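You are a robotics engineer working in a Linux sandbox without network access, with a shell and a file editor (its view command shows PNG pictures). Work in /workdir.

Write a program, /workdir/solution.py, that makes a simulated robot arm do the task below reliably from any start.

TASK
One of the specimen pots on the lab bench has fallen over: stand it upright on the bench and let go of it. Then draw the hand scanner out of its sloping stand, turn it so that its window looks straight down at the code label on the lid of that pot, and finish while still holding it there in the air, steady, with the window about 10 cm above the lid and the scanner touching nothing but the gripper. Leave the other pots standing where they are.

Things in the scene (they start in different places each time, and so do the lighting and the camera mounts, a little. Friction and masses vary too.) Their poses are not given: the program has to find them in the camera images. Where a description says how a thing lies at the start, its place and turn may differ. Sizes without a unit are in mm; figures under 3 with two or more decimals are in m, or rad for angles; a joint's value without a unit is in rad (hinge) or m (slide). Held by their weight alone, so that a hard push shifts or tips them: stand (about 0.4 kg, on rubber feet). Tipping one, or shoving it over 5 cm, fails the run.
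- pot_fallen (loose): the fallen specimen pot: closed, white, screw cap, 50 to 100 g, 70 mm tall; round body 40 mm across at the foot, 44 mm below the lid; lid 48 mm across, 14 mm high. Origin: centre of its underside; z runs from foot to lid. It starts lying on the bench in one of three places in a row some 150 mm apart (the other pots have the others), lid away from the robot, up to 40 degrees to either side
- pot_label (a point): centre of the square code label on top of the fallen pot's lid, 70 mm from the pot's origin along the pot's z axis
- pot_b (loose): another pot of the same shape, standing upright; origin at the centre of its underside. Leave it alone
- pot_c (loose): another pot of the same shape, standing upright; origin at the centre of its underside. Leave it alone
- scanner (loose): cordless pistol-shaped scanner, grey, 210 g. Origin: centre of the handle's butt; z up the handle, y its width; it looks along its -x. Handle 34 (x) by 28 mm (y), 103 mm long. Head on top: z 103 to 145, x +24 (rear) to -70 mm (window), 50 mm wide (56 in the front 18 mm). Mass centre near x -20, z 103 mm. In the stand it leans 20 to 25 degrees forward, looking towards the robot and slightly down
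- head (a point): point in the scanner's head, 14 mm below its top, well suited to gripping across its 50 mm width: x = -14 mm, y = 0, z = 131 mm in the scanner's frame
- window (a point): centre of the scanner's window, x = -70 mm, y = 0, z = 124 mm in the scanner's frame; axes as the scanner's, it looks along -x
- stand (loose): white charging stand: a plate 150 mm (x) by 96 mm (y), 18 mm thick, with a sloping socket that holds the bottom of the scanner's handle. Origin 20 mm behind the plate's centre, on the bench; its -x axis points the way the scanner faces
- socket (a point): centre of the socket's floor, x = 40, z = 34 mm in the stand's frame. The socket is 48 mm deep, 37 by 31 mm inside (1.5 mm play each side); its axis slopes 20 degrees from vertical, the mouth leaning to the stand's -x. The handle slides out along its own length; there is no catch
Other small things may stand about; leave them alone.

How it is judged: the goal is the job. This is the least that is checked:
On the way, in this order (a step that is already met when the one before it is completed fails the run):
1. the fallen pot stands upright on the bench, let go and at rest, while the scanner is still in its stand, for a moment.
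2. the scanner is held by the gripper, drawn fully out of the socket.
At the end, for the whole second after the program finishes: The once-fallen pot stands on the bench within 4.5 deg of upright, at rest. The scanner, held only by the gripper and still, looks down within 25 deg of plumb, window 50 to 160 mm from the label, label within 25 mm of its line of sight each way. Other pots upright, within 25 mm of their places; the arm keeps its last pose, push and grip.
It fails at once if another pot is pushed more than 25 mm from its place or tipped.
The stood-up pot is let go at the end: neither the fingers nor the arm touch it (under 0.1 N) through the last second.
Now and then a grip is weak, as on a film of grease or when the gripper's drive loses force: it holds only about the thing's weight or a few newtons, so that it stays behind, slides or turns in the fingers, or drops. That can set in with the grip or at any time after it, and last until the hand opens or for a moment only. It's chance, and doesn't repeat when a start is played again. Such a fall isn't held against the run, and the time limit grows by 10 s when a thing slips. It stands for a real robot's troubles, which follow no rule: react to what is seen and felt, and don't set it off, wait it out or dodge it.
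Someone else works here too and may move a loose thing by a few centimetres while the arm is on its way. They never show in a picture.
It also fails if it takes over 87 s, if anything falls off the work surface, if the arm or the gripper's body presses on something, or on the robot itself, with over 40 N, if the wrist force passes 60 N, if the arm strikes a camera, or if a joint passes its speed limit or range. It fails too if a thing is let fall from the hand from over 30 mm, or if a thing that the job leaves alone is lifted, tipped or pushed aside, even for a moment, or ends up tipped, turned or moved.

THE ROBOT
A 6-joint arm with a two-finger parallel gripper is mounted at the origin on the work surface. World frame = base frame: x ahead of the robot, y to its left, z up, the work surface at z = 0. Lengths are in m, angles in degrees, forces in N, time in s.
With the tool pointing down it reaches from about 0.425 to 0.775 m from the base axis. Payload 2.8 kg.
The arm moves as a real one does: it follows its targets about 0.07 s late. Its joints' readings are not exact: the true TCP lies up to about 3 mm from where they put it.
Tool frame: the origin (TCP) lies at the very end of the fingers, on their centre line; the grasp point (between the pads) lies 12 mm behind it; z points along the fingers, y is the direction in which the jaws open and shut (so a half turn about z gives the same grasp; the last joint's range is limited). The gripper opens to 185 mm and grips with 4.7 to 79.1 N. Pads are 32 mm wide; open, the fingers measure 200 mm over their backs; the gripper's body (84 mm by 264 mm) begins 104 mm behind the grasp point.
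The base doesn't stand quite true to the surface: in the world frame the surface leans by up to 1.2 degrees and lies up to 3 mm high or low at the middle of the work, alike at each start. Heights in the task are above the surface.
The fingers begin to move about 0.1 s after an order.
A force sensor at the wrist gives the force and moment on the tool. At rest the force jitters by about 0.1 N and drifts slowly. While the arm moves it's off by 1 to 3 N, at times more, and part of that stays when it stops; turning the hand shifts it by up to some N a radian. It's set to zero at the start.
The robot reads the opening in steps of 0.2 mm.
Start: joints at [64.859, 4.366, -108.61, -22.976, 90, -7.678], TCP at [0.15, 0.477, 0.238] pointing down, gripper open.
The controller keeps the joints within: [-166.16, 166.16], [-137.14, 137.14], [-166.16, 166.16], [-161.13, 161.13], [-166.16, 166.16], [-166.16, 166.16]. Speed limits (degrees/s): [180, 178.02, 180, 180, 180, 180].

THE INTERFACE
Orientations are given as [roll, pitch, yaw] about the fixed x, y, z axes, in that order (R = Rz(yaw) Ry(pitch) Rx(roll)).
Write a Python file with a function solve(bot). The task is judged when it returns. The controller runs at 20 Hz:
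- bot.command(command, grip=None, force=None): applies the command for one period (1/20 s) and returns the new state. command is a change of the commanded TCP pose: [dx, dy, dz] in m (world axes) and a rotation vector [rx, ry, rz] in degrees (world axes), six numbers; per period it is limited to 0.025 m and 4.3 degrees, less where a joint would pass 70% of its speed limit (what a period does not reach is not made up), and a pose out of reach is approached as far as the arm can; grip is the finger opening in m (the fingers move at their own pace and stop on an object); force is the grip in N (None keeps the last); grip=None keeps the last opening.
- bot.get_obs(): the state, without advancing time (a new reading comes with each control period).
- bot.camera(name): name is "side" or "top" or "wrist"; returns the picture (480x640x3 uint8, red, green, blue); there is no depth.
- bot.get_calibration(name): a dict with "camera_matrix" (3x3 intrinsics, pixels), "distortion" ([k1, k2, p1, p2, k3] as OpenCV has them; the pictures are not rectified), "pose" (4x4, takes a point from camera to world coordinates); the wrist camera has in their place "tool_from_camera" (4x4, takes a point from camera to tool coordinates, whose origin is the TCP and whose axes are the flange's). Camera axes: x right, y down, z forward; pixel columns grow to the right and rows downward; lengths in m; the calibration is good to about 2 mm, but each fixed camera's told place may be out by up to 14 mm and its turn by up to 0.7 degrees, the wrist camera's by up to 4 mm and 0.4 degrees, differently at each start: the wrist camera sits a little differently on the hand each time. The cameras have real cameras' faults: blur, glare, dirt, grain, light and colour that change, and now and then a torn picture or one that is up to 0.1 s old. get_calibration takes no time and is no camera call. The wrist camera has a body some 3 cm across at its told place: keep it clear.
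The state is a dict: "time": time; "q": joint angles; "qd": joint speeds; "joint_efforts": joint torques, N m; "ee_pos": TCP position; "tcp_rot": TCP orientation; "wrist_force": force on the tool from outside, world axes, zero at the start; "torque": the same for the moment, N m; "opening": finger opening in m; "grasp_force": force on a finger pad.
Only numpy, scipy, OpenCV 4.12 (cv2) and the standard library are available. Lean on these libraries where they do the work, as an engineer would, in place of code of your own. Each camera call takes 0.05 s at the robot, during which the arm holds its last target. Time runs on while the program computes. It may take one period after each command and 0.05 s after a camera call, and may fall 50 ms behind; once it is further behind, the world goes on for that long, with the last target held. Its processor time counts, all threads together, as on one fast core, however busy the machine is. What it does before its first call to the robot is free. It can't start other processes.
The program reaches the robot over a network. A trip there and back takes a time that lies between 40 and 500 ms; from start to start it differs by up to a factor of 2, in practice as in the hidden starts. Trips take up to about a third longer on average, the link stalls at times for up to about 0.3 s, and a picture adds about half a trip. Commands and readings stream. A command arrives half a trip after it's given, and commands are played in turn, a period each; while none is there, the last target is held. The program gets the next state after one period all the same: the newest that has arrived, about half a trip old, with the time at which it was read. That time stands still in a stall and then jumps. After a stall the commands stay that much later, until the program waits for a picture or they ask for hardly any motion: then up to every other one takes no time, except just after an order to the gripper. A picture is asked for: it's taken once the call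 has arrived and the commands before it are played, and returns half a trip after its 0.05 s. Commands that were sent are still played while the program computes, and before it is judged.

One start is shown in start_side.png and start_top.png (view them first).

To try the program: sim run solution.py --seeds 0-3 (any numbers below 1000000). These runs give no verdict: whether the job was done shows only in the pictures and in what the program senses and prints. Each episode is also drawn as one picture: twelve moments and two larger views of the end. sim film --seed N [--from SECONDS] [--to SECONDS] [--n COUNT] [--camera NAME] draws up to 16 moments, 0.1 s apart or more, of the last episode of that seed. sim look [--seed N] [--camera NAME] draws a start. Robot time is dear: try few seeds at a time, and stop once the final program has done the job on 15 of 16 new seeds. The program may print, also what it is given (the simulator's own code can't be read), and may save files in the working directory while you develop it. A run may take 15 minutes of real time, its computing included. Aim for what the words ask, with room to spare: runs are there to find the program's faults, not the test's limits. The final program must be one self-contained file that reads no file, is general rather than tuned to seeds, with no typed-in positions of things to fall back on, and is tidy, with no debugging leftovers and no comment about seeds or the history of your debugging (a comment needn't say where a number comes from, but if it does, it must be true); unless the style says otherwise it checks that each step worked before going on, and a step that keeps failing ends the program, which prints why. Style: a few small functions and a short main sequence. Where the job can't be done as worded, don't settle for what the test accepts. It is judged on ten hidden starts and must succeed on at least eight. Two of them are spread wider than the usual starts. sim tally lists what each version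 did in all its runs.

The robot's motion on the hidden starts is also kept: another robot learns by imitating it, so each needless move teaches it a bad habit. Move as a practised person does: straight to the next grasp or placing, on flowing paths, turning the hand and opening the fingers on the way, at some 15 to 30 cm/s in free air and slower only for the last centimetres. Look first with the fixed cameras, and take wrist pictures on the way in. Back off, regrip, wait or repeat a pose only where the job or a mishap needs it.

View /workdir/start_side.png

View /workdir/start_top.png

```bash
cd /workdir; ls -la; sim --help; sim run --help; sim look --help; sim film --help; nproc; python3 -c "import matplotlib; print(1)"
```

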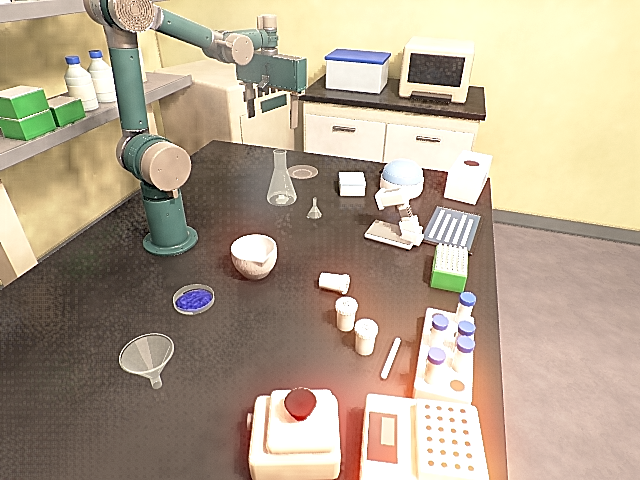

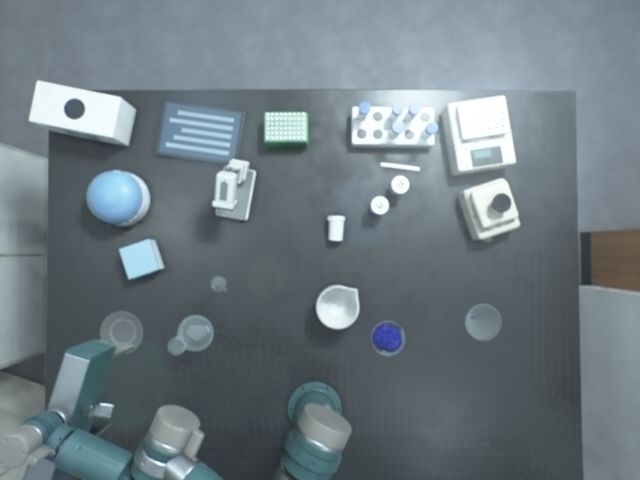

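```text
total 764
drwxr-xr-x  3 agent agent   4096 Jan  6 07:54 .
drwxr-xr-x 23 root  root    4096 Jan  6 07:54 ..
drwxr-xr-x  2 agent agent   4096 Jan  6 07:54 pics
-rw-r--r--  1 agent agent 477812 Jan  1  1970 start_side.png
-rw-r--r--  1 agent agent 289551 Jan  1  1970 start_top.png
usage: sim [-h] {run,look,film,tally} ...

positional arguments:
  {run,look,film,tally}

options:
  -h, --help            show this help message and exit
usage: sim run [-h] [--seeds SEEDS] [--film] program

positional arguments:
  program

options:
  -h, --help     show this help message and exit
  --seeds SEEDS
  --film
usage: sim look [-h] [--seed SEED] [--camera CAMERA]

options:
  -h, --help       show this help message and exit
  --seed SEED
  --camera CAMERA
usage: sim film [-h] [--seed SEED] [--from START] [--to STOP] [--n N]
                [--camera CAMERA]

options:
  -h, --help       show this help message and exit
  --seed SEED
  --from START
  --to STOP
  --n N
  --camera CAMERA
4
Traceback (most recent call last):
  File "<string>", line 1, in <module>
    import matplotlib; print(1)
    ^^^^^^^^^^^^^^^^^
ModuleNotFoundError: No module named 'matplotlib'
```

```bash
cd /workdir; mkdir -p d; cat > grab.py <<'E'
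import numpy as np, cv2, pickle, time, os
def solve(bot):
    out={}
    o=bot.get_obs(); out['obs']=o
    for n in ('top','side','wrist'):
        out[n]=bot.camera(n); out[n+'_cal']=bot.get_calibration(n)
        print(n,bot.get_obs()['time'])
    out['top2']=bot.camera('top');out['side2']=bot.camera('side')
    k=len([f for f in os.listdir('/workdir/d') if f.startswith('s')])
    pickle.dump(out,open('/workdir/d/s%d_%d.pkl'%(time.time()*1000%1e9,k),'wb'))
    np.set_printoptions(precision=4,suppress=True)
    print(o)
    for n in ('top','side','wrist'): print(n,out[n+'_cal'])
E
time sim run grab.py --seeds 0-1; ls d pics; python3 -c "import cv2,scipy;print(cv2.__version__,scipy.__version__)"
```

```text
seed 0: ran (2.13 s)
  peaks (forces smoothed over 0.04 s; joint_speed as a share of its limit): {'wrist_N': 0.03, 'joint_speed': 0.0}
  printed:
    top 0.1333
    side 0.3
    wrist 0.4667
    {'time': 0.0, 'q': array([  64.8584,    4.3975, -108.658 ,  -22.9452,   90.0003,   -7.6791]), 'qd': array([ 0.0365, -0.0187, -0.0786, -0.0143, -0.0267, -0.009 ]), 'joint_efforts': array([ -0.0049, -20.6524,  18.0122,  -5.426 ,  -0.0143,   0.0162]), 'ee_pos': array([0.1498, 0.4765, 0.2377]), 'tcp_rot': array([-179.985 ,    0.1093,   72.5374]), 'wrist_force': array([0., 0., 0.]), 'torque': array([-0.0001, -0.0009,  0.0005]), 'grasp_force': 0.0, 'opening': 0.18456899999999998}
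    top {'camera_matrix': array([[426.4267,   0.    , 319.5   ],
           [  0.    , 426.4267, 239.5   ],
           [  0.    ,   0.    ,   1.    ]]), 'distortion': array([-0.05,  0.06,  0.  ,  0.  ,  0.  ]), 'pose': array([[-0.013 , -0.998 ,  0.0617,  0.4548],
           [-0.9999,  0.0135,  0.0075, -0.0189],
           [-0.0084, -0.0616, -0.9981,  1.2521],
           [ 0.    ,  0.    ,  0.    ,  1.    ]])}
    side {'camera_matrix': array([[431.4   ,   0.    , 329.1467],
           [  0.    , 430.9333, 240.1   ],
           [  0.    ,   0.    ,   1.    ]]), 'distortion': array([-0.0546,  0.0641,  0.0003, -0.    , -0.0207]), 'pose': array([[ 0.9683,  0.1396, -0.2069,  0.7547],
           [ 0.2495, -0.5205,  0.8166, -0.9368],
           [ 0.0063, -0.8424, -0.5388,  0.7239],
           [ 0.    ,  0.    ,  0.    ,  1.    ]])}
    wrist {'camera_matrix': array([[489.59,   0.  , 316.41],
           [  0.  , 489.59, 217.19],
           [  0.  ,   0.  ,   1.  ]]), 'distortion': array([0., 0., 0., 0., 0.]), 'tool_from_camera': array([[-0.0007, -0.9738, -0.2275,  0.0739],
           [ 1.    , -0.0009,  0.0007,  0.0185],
           [-0.0009, -0.2275,  0.9738, -0.2099],
           [ 0.    ,  0.    ,  0.    ,  1.    ]])}
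seed 1: ran (2.01 s)
  peaks (forces smoothed over 0.04 s; joint_speed as a share of its limit): {'wrist_N': 0.03, 'joint_speed': 0.0}
  printed:
    top 0.1167
    side 0.2583
    wrist 0.4
    {'time': 0.0, 'q': array([  64.859 ,    4.3981, -108.6589,  -22.9458,   90.0005,   -7.6773]), 'qd': array([ 0.0023,  0.0053, -0.0714,  0.0042,  0.0683,  0.034 ]), 'joint_efforts': array([  0.0039, -20.7056,  18.0323,  -5.42  ,   0.0306,   0.0378]), 'ee_pos': array([0.1498, 0.4765, 0.2377]), 'tcp_rot': array([-179.9847,    0.1101,   72.5363]), 'wrist_force': array([0., 0., 0.]), 'torque': array([0.0102, 0.0068, 0.0038]), 'grasp_force': 0.0, 'opening': 0.18456899999999998}
    top {'camera_matrix': array([[426.4267,   0.    , 319.5   ],
           [  0.    , 426.4267, 239.5   ],
           [  0.    ,   0.    ,   1.    ]]), 'distortion': array([-0.05,  0.06,  0.  ,  0.  ,  0.  ]), 'pose': array([[-0.0199, -0.9972,  0.0724,  0.4274],
           [-0.9997,  0.0211,  0.0159, -0.0055],
           [-0.0173, -0.072 , -0.9973,  1.2669],
           [ 0.    ,  0.    ,  0.    ,  1.    ]])}
    side {'camera_matrix': array([[431.4   ,   0.    , 329.1467],
           [  0.    , 430.9333, 240.1   ],
           [  0.    ,   0.    ,   1.    ]]), 'distortion': array([-0.0546,  0.0641,  0.0003, -0.    , -0.0207]), 'pose': array([[ 0.9735,  0.1062, -0.2024,  0.7545],
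           [ 0.2273, -0.5444,  0.8074, -0.9235],
           [-0.0245, -0.8321, -0.5541,  0.7394],
           [ 0.    ,  0.    ,  0.    ,  1.    ]])}
    wrist {'camera_matrix': array([[489.59,   0.  , 316.41],
           [  0.  , 489.59, 217.19],
           [  0.  ,   0.  ,   1.  ]]), 'distortion': array([0., 0., 0., 0., 0.]), 'tool_from_camera': array([[-0.0007, -0.9738, -0.2275,  0.0739],
           [ 1.    , -0.0009,  0.0007,  0.0185],
           [-0.0009, -0.2275,  0.9738, -0.2099],
           [ 0.    ,  0.    ,  0.    ,  1.    ]])}
2 run
d:
s222126890_0.pkl
s222127398_1.pkl

pics:
4.12.0 1.16.1

real	0m7.109s
user	0m0.027s
sys	0m0.007s
```

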